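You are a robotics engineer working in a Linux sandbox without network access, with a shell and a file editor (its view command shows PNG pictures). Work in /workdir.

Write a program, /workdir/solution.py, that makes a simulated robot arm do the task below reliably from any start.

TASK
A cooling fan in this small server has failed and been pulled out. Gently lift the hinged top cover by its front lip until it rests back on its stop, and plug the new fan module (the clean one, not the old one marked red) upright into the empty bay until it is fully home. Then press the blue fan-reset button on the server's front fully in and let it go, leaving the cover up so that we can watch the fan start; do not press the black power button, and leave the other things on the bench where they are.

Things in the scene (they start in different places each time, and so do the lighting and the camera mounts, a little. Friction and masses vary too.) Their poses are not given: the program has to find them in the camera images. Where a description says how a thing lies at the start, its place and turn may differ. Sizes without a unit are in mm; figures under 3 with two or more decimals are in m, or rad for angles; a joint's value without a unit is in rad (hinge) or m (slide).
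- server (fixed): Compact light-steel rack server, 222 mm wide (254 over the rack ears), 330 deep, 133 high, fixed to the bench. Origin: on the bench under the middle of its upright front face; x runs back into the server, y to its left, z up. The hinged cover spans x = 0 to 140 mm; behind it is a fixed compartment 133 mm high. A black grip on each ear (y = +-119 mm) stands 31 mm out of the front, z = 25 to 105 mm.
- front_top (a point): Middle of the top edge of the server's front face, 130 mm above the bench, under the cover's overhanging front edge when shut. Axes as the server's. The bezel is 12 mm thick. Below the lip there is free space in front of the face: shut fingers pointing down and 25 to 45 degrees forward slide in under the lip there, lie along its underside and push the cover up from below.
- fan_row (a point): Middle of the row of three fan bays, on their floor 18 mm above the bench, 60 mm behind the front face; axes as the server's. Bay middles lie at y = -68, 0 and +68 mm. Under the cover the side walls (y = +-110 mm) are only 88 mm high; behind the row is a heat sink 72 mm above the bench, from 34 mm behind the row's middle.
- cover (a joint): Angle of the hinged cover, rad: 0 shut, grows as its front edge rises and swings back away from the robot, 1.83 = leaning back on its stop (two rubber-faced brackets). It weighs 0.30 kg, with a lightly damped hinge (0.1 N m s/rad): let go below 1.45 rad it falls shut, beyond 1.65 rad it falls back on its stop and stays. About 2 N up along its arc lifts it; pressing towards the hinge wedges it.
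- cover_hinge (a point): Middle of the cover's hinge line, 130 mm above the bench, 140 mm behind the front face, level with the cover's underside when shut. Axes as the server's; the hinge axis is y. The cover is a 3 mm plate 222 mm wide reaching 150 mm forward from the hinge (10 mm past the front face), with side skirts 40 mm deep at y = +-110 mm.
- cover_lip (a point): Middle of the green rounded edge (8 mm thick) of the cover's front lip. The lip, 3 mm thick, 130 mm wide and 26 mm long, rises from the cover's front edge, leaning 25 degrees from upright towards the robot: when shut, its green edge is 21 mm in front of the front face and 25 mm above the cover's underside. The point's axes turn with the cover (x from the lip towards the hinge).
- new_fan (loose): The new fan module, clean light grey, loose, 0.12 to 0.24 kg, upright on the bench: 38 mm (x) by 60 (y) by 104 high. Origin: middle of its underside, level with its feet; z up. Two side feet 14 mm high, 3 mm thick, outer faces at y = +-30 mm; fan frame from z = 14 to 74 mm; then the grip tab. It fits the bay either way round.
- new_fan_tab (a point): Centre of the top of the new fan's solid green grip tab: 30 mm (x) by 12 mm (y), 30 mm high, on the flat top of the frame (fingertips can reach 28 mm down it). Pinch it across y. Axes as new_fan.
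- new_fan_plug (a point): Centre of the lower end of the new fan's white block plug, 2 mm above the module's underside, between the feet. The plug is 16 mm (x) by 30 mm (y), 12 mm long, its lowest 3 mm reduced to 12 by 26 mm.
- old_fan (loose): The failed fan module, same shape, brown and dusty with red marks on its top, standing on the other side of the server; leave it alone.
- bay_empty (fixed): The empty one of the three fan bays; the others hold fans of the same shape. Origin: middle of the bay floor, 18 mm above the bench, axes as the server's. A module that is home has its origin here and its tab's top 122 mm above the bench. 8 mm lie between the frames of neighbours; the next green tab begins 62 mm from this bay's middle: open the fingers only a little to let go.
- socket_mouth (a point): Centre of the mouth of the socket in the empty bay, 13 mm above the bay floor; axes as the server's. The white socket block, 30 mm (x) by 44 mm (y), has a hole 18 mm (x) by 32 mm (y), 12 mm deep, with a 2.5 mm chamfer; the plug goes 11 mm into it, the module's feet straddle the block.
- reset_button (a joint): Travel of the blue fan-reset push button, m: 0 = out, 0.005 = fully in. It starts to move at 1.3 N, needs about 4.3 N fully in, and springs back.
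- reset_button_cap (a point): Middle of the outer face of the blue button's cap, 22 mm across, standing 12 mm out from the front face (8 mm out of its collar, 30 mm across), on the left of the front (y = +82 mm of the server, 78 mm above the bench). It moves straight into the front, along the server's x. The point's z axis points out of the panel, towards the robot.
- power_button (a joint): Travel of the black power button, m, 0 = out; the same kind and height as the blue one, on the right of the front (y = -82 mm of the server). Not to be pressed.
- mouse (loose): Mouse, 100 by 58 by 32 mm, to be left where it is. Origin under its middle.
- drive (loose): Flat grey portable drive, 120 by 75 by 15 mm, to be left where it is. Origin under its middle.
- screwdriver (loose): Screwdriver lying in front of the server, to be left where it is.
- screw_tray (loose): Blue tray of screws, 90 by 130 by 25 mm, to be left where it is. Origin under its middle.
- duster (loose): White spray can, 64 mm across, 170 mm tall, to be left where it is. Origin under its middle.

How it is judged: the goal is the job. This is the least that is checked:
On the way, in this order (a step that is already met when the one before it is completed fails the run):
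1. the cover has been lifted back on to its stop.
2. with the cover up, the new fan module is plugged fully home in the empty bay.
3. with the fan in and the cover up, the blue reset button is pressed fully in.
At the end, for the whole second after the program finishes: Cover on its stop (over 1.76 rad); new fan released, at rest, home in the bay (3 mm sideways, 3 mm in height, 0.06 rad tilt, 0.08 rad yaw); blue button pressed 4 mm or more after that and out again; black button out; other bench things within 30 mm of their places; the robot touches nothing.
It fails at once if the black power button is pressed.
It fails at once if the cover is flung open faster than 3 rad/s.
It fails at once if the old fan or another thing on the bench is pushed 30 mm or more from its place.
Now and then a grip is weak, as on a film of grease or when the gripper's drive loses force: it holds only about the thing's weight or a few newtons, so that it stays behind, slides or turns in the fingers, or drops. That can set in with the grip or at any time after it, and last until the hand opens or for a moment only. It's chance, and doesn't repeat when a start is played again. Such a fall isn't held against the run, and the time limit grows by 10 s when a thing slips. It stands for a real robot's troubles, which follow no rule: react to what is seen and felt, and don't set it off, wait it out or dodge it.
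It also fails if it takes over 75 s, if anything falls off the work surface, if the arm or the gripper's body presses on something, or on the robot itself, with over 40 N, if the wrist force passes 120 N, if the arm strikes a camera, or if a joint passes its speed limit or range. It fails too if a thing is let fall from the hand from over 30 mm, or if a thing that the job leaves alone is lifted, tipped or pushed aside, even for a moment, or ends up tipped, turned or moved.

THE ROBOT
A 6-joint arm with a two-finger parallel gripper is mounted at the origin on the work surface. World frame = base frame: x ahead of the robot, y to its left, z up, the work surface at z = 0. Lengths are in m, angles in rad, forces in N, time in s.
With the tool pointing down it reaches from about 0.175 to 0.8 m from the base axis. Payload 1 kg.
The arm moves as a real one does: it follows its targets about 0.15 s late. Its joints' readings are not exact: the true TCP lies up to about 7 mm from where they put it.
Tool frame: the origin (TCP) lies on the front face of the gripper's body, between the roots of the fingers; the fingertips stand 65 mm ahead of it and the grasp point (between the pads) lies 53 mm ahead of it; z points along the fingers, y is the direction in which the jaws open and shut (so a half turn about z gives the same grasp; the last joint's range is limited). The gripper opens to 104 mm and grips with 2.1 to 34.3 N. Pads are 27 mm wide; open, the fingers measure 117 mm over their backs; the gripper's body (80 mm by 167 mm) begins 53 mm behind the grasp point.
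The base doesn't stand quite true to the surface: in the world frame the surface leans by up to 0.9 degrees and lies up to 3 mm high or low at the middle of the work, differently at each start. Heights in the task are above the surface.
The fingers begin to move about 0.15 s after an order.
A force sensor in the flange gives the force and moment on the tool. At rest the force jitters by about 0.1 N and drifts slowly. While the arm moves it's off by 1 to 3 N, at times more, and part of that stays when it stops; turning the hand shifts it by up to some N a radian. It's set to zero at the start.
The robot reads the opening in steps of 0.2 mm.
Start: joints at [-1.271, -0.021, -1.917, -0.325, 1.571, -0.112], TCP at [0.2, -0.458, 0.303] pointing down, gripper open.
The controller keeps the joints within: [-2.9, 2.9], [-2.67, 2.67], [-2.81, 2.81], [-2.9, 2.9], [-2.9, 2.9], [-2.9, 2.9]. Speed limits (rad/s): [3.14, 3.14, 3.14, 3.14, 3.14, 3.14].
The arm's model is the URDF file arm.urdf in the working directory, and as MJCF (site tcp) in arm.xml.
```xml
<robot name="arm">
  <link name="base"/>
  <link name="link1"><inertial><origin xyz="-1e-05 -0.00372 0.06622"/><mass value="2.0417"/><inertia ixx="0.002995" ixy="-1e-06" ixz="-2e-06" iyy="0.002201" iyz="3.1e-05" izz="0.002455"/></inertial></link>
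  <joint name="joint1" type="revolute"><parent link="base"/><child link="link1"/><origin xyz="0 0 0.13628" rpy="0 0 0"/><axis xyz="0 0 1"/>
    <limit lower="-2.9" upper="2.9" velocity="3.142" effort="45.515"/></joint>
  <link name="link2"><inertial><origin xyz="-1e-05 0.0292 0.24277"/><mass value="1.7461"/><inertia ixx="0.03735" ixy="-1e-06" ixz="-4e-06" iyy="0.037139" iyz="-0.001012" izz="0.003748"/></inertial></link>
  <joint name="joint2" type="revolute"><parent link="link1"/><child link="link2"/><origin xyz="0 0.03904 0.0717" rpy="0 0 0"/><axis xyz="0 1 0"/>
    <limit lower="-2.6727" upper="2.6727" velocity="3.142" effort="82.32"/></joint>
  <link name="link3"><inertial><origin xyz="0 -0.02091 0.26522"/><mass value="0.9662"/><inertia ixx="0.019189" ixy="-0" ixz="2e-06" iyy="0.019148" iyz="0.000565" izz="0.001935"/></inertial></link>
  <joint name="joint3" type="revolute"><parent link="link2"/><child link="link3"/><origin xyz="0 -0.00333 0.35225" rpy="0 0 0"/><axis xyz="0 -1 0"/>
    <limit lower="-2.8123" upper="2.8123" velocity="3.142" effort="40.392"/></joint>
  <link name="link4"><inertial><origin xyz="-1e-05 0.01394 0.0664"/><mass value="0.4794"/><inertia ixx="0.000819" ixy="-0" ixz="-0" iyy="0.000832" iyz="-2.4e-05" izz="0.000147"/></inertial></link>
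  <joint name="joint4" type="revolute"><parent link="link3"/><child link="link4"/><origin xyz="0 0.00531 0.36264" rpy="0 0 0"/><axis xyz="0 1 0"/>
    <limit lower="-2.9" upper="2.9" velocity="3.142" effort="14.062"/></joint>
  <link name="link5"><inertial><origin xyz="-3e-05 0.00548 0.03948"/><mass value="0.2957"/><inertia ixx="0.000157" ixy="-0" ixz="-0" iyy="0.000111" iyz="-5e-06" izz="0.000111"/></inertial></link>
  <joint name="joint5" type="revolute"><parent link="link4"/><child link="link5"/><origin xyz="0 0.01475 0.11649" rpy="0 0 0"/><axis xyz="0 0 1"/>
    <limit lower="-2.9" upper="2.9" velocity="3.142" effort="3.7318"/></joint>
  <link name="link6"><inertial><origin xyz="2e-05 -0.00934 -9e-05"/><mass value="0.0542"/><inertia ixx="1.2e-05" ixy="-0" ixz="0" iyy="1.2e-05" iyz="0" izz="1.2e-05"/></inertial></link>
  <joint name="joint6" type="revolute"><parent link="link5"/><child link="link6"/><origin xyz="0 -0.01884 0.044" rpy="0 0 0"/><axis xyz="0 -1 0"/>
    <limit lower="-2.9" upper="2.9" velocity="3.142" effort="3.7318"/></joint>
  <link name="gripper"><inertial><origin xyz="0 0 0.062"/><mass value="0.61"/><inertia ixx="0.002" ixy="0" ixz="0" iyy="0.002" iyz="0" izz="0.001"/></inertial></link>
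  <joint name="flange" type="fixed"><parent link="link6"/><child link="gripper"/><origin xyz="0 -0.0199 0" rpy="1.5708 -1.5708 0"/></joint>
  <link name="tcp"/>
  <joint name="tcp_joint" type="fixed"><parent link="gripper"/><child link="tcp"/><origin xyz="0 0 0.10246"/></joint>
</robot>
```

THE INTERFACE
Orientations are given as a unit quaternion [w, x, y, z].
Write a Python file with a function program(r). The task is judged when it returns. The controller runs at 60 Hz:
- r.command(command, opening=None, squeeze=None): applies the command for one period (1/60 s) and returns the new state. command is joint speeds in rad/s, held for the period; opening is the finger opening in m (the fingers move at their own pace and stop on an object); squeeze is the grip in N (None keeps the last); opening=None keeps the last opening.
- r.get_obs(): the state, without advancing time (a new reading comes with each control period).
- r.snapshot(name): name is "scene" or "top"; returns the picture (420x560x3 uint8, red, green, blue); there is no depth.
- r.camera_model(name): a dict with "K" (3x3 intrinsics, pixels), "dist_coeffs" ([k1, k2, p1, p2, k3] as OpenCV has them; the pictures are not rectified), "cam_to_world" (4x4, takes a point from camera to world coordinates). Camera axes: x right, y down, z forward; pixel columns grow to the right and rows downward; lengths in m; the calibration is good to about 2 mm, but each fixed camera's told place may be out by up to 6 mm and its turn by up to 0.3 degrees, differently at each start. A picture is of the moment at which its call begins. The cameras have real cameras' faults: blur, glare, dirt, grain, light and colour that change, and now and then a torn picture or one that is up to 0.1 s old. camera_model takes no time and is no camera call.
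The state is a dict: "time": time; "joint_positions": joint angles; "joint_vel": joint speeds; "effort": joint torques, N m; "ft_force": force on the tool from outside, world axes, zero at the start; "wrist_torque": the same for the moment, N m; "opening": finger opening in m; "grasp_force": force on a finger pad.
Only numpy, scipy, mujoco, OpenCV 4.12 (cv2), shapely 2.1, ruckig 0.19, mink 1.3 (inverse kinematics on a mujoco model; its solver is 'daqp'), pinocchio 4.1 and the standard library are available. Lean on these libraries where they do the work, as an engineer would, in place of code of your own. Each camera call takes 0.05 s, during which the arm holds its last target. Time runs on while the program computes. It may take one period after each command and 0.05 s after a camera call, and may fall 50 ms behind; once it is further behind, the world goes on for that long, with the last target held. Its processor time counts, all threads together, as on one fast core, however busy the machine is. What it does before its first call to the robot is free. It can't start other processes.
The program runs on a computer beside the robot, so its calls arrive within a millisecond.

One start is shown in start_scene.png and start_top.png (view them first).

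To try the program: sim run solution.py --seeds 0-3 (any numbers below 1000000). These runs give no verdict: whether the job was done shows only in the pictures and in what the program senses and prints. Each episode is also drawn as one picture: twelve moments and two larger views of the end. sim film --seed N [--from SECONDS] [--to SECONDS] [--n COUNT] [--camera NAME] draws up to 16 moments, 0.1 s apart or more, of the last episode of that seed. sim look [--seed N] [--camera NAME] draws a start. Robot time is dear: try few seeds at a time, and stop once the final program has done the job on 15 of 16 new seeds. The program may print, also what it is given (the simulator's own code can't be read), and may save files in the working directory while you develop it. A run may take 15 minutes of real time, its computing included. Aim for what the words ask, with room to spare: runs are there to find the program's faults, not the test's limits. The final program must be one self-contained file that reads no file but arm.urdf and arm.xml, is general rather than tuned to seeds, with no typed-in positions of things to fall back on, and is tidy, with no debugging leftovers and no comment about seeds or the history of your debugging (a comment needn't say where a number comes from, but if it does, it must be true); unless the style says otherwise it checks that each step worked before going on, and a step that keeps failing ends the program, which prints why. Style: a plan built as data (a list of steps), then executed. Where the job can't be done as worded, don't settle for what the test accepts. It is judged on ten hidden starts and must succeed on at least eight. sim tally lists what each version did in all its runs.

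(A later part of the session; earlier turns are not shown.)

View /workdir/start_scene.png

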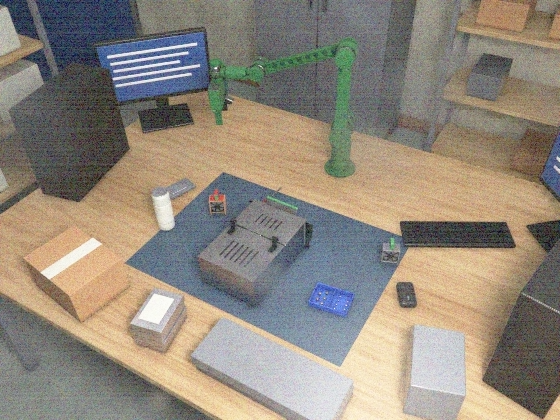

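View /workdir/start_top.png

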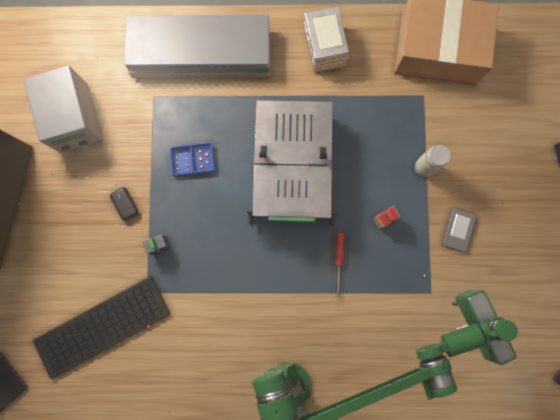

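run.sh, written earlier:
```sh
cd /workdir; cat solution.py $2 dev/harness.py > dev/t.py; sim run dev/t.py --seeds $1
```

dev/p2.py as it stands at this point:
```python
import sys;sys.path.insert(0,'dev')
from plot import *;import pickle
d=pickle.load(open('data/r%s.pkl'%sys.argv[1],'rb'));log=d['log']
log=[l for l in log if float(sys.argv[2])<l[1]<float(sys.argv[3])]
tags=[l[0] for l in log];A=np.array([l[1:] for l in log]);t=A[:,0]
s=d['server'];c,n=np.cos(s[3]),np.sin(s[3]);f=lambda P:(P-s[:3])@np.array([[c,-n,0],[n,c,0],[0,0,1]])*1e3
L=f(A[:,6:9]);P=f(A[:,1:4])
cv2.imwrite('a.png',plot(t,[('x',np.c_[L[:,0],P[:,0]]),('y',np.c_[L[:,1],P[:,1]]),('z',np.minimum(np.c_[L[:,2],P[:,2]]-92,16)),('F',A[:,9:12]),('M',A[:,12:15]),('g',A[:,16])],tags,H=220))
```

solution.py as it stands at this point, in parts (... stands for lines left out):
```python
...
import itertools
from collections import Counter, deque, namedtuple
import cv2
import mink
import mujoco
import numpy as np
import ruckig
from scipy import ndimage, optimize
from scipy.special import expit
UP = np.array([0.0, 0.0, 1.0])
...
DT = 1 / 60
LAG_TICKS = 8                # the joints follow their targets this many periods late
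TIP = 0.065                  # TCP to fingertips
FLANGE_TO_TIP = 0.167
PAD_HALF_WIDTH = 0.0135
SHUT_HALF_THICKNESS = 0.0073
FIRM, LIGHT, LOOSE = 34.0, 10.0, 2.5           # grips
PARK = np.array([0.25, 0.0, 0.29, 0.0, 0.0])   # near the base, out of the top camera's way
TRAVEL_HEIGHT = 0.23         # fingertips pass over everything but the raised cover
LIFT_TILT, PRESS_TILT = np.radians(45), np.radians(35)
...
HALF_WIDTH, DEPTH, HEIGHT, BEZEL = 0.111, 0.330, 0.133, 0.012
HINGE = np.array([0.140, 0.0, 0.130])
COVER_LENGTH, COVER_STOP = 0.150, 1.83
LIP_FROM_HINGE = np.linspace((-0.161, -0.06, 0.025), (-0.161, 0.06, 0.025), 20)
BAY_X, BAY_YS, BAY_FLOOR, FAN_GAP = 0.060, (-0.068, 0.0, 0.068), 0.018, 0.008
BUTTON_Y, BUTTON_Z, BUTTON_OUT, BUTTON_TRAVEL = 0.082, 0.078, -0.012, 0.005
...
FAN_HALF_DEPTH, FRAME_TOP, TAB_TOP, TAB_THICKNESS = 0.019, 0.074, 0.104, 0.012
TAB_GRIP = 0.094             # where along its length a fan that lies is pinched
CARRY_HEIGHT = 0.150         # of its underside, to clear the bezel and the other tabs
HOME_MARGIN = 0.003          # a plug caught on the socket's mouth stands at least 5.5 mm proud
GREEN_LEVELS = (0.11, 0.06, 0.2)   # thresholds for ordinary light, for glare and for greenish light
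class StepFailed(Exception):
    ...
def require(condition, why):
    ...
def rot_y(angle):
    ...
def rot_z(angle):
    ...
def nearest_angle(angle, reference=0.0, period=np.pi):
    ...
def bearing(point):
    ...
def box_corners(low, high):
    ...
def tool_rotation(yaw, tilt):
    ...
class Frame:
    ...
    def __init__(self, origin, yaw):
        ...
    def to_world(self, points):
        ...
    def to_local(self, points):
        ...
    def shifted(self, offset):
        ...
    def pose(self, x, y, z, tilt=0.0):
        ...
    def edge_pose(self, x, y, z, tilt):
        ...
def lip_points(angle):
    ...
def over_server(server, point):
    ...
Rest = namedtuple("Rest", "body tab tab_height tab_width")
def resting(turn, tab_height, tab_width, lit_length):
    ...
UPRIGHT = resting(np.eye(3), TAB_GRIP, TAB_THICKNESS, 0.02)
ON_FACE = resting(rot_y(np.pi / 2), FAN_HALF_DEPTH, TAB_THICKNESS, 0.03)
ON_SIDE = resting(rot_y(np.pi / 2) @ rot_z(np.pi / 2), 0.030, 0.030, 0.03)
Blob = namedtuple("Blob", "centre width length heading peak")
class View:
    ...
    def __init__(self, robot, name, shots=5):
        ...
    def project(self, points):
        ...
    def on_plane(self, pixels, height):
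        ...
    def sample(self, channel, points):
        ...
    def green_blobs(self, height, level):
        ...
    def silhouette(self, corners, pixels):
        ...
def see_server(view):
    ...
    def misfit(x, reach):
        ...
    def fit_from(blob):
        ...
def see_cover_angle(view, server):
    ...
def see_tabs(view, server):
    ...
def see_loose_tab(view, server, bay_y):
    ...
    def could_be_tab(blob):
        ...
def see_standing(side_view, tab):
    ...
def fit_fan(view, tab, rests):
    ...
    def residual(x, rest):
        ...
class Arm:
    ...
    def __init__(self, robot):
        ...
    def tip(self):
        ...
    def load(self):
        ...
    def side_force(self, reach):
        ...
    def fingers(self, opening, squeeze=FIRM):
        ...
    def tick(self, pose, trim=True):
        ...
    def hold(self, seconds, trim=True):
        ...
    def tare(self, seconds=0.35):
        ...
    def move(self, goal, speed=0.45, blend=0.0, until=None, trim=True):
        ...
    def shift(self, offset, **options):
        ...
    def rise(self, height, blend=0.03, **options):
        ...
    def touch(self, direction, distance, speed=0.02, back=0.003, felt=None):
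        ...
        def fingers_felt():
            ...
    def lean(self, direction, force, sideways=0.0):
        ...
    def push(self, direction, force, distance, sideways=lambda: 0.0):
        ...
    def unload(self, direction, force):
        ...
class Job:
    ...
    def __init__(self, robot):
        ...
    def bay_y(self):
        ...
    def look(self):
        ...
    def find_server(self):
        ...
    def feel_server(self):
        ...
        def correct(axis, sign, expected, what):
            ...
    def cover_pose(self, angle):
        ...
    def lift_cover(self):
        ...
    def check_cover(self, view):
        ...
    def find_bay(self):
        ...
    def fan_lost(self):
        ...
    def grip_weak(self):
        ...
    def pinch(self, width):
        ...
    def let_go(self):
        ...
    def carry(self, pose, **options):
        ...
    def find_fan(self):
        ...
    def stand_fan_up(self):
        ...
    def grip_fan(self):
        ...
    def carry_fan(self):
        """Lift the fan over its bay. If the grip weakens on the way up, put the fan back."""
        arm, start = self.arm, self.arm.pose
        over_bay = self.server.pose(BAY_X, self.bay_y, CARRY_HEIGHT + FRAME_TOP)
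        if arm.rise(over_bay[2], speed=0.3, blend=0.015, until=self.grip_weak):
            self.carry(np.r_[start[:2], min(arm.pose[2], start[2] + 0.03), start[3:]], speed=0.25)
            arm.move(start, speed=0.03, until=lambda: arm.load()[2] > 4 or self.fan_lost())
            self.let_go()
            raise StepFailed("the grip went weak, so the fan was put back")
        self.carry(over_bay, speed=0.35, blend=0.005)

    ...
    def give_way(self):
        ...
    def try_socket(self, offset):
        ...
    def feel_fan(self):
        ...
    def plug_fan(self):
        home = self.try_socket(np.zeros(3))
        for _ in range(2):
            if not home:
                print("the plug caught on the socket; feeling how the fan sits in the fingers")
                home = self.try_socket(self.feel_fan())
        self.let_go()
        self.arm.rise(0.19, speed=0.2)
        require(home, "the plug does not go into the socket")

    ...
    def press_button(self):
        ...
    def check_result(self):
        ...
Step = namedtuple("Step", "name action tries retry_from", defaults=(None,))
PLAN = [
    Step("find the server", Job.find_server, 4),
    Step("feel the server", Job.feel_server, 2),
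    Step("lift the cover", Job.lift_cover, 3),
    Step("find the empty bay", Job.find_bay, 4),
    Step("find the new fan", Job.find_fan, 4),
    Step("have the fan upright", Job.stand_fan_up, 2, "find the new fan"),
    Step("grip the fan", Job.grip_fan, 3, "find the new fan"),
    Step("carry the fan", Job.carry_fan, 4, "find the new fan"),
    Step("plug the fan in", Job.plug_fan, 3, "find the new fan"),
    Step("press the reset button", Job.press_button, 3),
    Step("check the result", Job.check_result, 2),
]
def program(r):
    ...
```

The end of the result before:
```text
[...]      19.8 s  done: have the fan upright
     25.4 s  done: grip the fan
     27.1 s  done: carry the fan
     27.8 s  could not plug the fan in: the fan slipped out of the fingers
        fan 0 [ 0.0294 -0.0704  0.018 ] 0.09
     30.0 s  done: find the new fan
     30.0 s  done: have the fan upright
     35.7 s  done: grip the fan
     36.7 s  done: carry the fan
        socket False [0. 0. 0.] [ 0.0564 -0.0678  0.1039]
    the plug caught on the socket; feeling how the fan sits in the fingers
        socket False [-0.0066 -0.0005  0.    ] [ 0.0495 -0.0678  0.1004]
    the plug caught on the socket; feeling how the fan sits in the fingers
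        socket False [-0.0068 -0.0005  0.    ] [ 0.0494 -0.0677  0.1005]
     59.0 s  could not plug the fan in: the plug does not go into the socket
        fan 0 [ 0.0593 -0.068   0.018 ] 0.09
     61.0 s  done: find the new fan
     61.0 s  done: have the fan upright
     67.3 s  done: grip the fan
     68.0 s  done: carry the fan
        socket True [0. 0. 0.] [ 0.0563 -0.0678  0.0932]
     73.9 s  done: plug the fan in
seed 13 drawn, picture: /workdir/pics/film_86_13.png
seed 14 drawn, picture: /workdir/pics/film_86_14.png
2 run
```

```bash
cd /workdir; python - <<'E'
s=open('solution.py').read()
def R(a,b):
    global s
    assert s.count(a)==1,a
    s=s.replace(a,b)
R('''        home = self.try_socket(np.zeros(3))
        for _ in range(2):
            if not home:
                print("the plug caught on the socket; feeling how the fan sits in the fingers")
                home = self.try_socket(self.feel_fan())
''','''        """Two tries with one grip. A fan that is askew in the fingers is then left to be gripped anew."""
        home = self.try_socket(np.zeros(3))
        if not home:
            print("the plug caught on the socket; feeling how the fan sits in the fingers")
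            home = self.try_socket(self.feel_fan())
''')
R('''        over_bay = self.server.pose(BAY_X, self.bay_y, CARRY_HEIGHT + FRAME_TOP)
''','''        underside = BAY_FLOOR + 0.05 if over_server(self.server, start[:3]) else CARRY_HEIGHT
        over_bay = self.server.pose(BAY_X, self.bay_y, underside + FRAME_TOP)
''')
open('solution.py','w').write(s)
E
awk 'length>110' solution.py; sim run solution.py --seeds 200-207 | grep -v 'done: [fghclp]\|printed'
```

```text
        require(bench is not None and lying.to_local(bench)[2] < 0.012, "the fingers cannot get down to the tab")
seed 200: ran (61.93 s, 0.14 s of it while the program computed)
  peaks (forces smoothed over 0.04 s; joint_speed as a share of its limit): {'wrist_N': 22.7, 'joint_speed': 0.7}
    the plug caught on the socket; feeling how the fan sits in the fingers
     41.8 s  could not plug the fan in: the plug does not go into the socket
     47.8 s  could not grip the fan: the fingers did not come down on the fan's frame
     54.2 s  could not grip the fan: the fingers did not come down on the fan's frame
     60.6 s  could not grip the fan: the fingers did not come down on the fan's frame
    Giving up: could not grip the fan in 3 tries.
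seed 201: ran (42.12 s, 0.17 s of it while the program computed)
  peaks (forces smoothed over 0.04 s; joint_speed as a share of its limit): {'wrist_N': 14.01, 'joint_speed': 0.71}
seed 202: ran (41.43 s, 0.12 s of it while the program computed)
  peaks (forces smoothed over 0.04 s; joint_speed as a share of its limit): {'wrist_N': 15.28, 'joint_speed': 0.71}
seed 203: ran (49.29 s, 0.14 s of it while the program computed)
  peaks (forces smoothed over 0.04 s; joint_speed as a share of its limit): {'wrist_N': 16.31, 'joint_speed': 0.71}
    the plug caught on the socket; feeling how the fan sits in the fingers
seed 204: ran (41.66 s, 0.09 s of it while the program computed)
  peaks (forces smoothed over 0.04 s; joint_speed as a share of its limit): {'wrist_N': 14.77, 'joint_speed': 0.71}
seed 205: ran (42.85 s, 0.07 s of it while the program computed)
  peaks (forces smoothed over 0.04 s; joint_speed as a share of its limit): {'wrist_N': 16.49, 'joint_speed': 0.71}
    the grip feels weak
seed 206: ran (50.45 s, 0.18 s of it while the program computed)
  peaks (forces smoothed over 0.04 s; joint_speed as a share of its limit): {'wrist_N': 13.9, 'joint_speed': 0.71}
    the plug caught on the socket; feeling how the fan sits in the fingers
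seed 207: ran (73.43 s, 0.1 s of it while the program computed)
  peaks (forces smoothed over 0.04 s; joint_speed as a share of its limit): {'wrist_N': 17.38, 'joint_speed': 0.71}
    the plug caught on the socket; feeling how the fan sits in the fingers
     42.2 s  could not plug the fan in: the plug does not go into the socket
    the plug caught on the socket; feeling how the fan sits in the fingers
seed 200 drawn, picture: /workdir/pics/film_94_200.png
seed 201 drawn, picture: /workdir/pics/film_94_201.png
seed 202 drawn, picture: /workdir/pics/film_94_202.png
seed 203 drawn, picture: /workdir/pics/film_94_203.png
seed 204 drawn, picture: /workdir/pics/film_94_204.png
seed 205 drawn, picture: /workdir/pics/film_94_205.png
seed 206 drawn, picture: /workdir/pics/film_94_206.png
seed 207 drawn, picture: /workdir/pics/film_94_207.png
8 run
```

```bash
cd /workdir; cat >> dev/harness.py <<'E'
_pu=Arm.push
def _pu2(s,d,*a):
    h=_pu(s,d,*a)
    if d[2]<-.5:print('      push',h,'%.2f'%s.state['time'],_JOB[0].server.to_local(s.tip()),s.load()[:3].round(1))
    return h
Arm.push=_pu2
E
for s in 200 203 206-207; do bash dev/run.sh $s | grep -v 'done: [fhcl]\|drawn'; done
```

View /workdir/pics/film_94_200.png

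```text
seed 200: ran (62.13 s, 0.33 s of it while the program computed)
  peaks (forces smoothed over 0.04 s; joint_speed as a share of its limit): {'wrist_N': 22.79, 'joint_speed': 0.7}
  printed:
    key 2987
        fan 0 [-0.0762  0.349   0.    ] -0.32
     26.1 s  done: grip the fan
          push True 31.23 [0.0605 0.0683 0.1   ] [0.6 0.8 5.1]
          push True 31.82 [0.0606 0.0684 0.0998] [-1.6  0.3 10.3]
        socket False [0. 0. 0.] [0.0577 0.0677 0.0977]
    the plug caught on the socket; feeling how the fan sits in the fingers
          push True 39.87 [0.0592 0.0697 0.0997] [ 0.1 -0.5  6. ]
          push True 40.50 [0.0592 0.0694 0.0994] [-1.3 -1.1 10.6]
        socket False [-0.002   0.0003  0.    ] [0.0561 0.0694 0.0999]
     41.9 s  could not plug the fan in: the plug does not go into the socket
        fan 0 [0.0963 0.0685 0.018 ] -0.08
     47.9 s  could not grip the fan: the fingers did not come down on the fan's frame
        fan 0 [0.0963 0.0685 0.018 ] -0.08
     54.3 s  could not grip the fan: the fingers did not come down on the fan's frame
        fan 0 [0.0963 0.0685 0.018 ] -0.08
     60.7 s  could not grip the fan: the fingers did not come down on the fan's frame
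    Giving up: could not grip the fan in 3 tries.
    seen [ 0.5466  0.0121  0.     -0.0751] felt [ 0.5529  0.0129  0.0056 -0.0751] fan [ 0.654   0.074   0.0236 -0.0751] bay 2
1 run
seed 203: ran (49.53 s, 0.33 s of it while the program computed)
  peaks (forces smoothed over 0.04 s; joint_speed as a share of its limit): {'wrist_N': 16.31, 'joint_speed': 0.71}
  printed:
    key 3241
        fan 0 [-0.1008 -0.3177  0.    ] 0.06
     25.0 s  done: grip the fan
          push True 30.42 [0.0596 0.0676 0.1026] [2.4 0.4 7.3]
          push True 30.87 [0.0603 0.0676 0.1024] [ 0.1  0.3 10.5]
        socket False [0. 0. 0.] [0.0568 0.0675 0.1024]
    the plug caught on the socket; feeling how the fan sits in the fingers
          push True 39.35 [0.0648 0.0677 0.0917] [1.8 0.1 7.3]
          push True 39.80 [0.0647 0.0679 0.0916] [-1.3 -0.1 10.2]
        socket True [0.0052 0.     0.    ] [0.0625 0.0671 0.0924]
     41.1 s  done: plug the fan in
        the button went in by 5.5 mm
     46.0 s  done: press the reset button
    seen [ 0.5004 -0.0077  0.     -0.0597] felt [ 0.5038 -0.0215  0.005  -0.0597] fan [ 0.3841 -0.3327  0.005   0.0558] bay 2
1 run
seed 206: ran (50.7 s, 0.35 s of it while the program computed)
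  peaks (forces smoothed over 0.04 s; joint_speed as a share of its limit): {'wrist_N': 15.18, 'joint_speed': 0.71}
  printed:
    key 2899
        fan 0 [-0.0608 -0.2986  0.    ] 0.17
     25.6 s  done: grip the fan
          push True 31.48 [ 0.0612 -0.0008  0.1   ] [ 1.6 -0.1  5.9]
          push True 32.17 [ 0.0627 -0.0008  0.0996] [-1.1 -0.3 10.2]
        socket False [0. 0. 0.] [ 0.0623 -0.0009  0.0998]
    the plug caught on the socket; feeling how the fan sits in the fingers
          push True 40.38 [ 0.0651 -0.0007  0.0921] [-1.5 -0.7  6.7]
          push True 41.02 [ 0.0651 -0.0007  0.092 ] [-3.   0.1 10.7]
        socket True [0.0037 0.0003 0.    ] [ 0.0621 -0.0008  0.0924]
     42.4 s  done: plug the fan in
        the button went in by 5.5 mm
     47.2 s  done: press the reset button
    seen [ 0.516  -0.0295  0.     -0.0417] felt [ 0.5201 -0.0359  0.0012 -0.0417] fan [ 0.4469 -0.3317  0.0012  0.1692] bay 1
seed 207: ran (61.06 s, 0.28 s of it while the program computed)
  peaks (forces smoothed over 0.04 s; joint_speed as a share of its limit): {'wrist_N': 21.68, 'joint_speed': 0.71}
  printed:
    key 3438
        fan 0 [-0.0568  0.2752  0.    ] -0.49
     25.6 s  done: grip the fan
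          push True 30.59 [ 0.0611 -0.0684  0.1029] [ 2.  -0.3  4.7]
          push True 31.18 [ 0.0608 -0.0683  0.1027] [-1.   1.1 10.5]
        socket False [0. 0. 0.] [ 0.0568 -0.0678  0.1007]
    the plug caught on the socket; feeling how the fan sits in the fingers
          push True 39.29 [ 0.0579 -0.0701  0.0998] [0.6 0.5 6.2]
          push True 39.89 [ 0.0577 -0.0699  0.0997] [-1.4  0.  10.6]
        socket False [-0.003  -0.0001  0.    ] [ 0.0538 -0.0691  0.1   ]
     41.3 s  could not plug the fan in: the plug does not go into the socket
        fan 0 [ 0.0949 -0.068   0.018 ] 0.02
     47.3 s  could not grip the fan: the fingers did not come down on the fan's frame
        fan 0 [ 0.0961 -0.0688  0.018 ] 0.02
     53.5 s  could not grip the fan: the fingers did not come down on the fan's frame
        fan 0 [ 0.0966 -0.069   0.018 ] 0.02
     59.6 s  could not grip the fan: the fingers did not come down on the fan's frame
    Giving up: could not grip the fan in 3 tries.
    seen [0.4976 0.0149 0.     0.02  ] felt [0.5054 0.0105 0.005  0.02  ] fan [ 0.6034 -0.0566  0.023   0.02  ] bay 0
2 run
```

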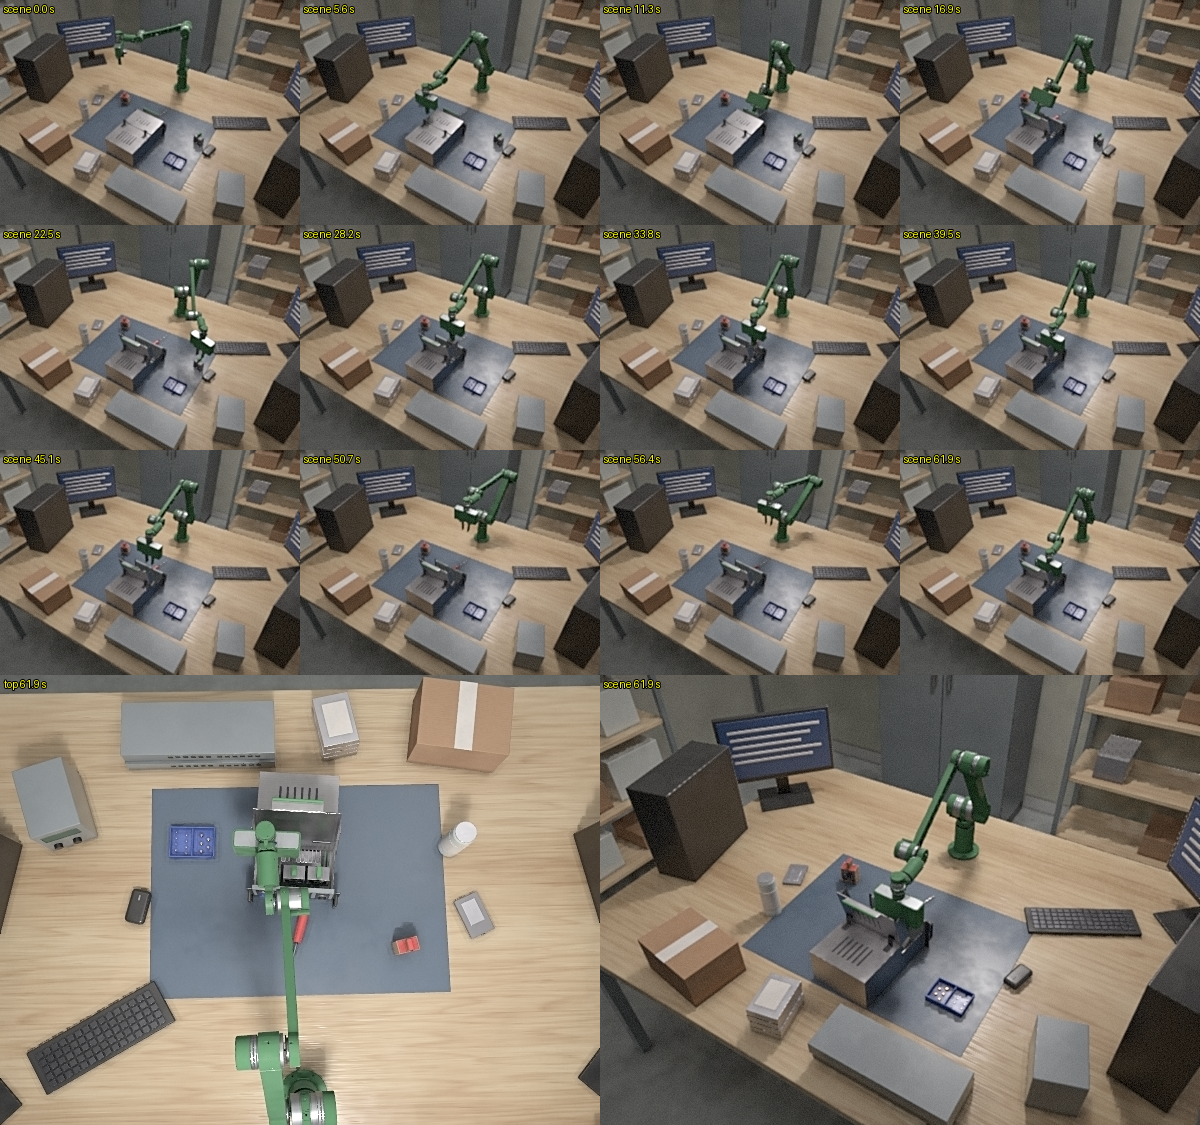

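```bash
cd /workdir; sed -i "s/('g',A\[:,16\])/('g',A[:,16]),('open',np.minimum(A[:,15],.014)*1e3)/; s/H=220/H=200/; s/('x',np.c_\[L\[:,0\],P\[:,0\]\])/('x',np.clip(np.c_[L[:,0],P[:,0]],24,68))/; s/('y',np.c_\[L\[:,1\],P\[:,1\]\])/('y',np.clip(np.c_[L[:,1],P[:,1]],L[-60,1]-12,L[-60,1]+12))/" dev/p2.py; python dev/p2.py 2987 25 42; cp a.png b.png;python dev/p2.py 3438 24.5 41.5
```

View /workdir/b.png

View /workdir/a.png

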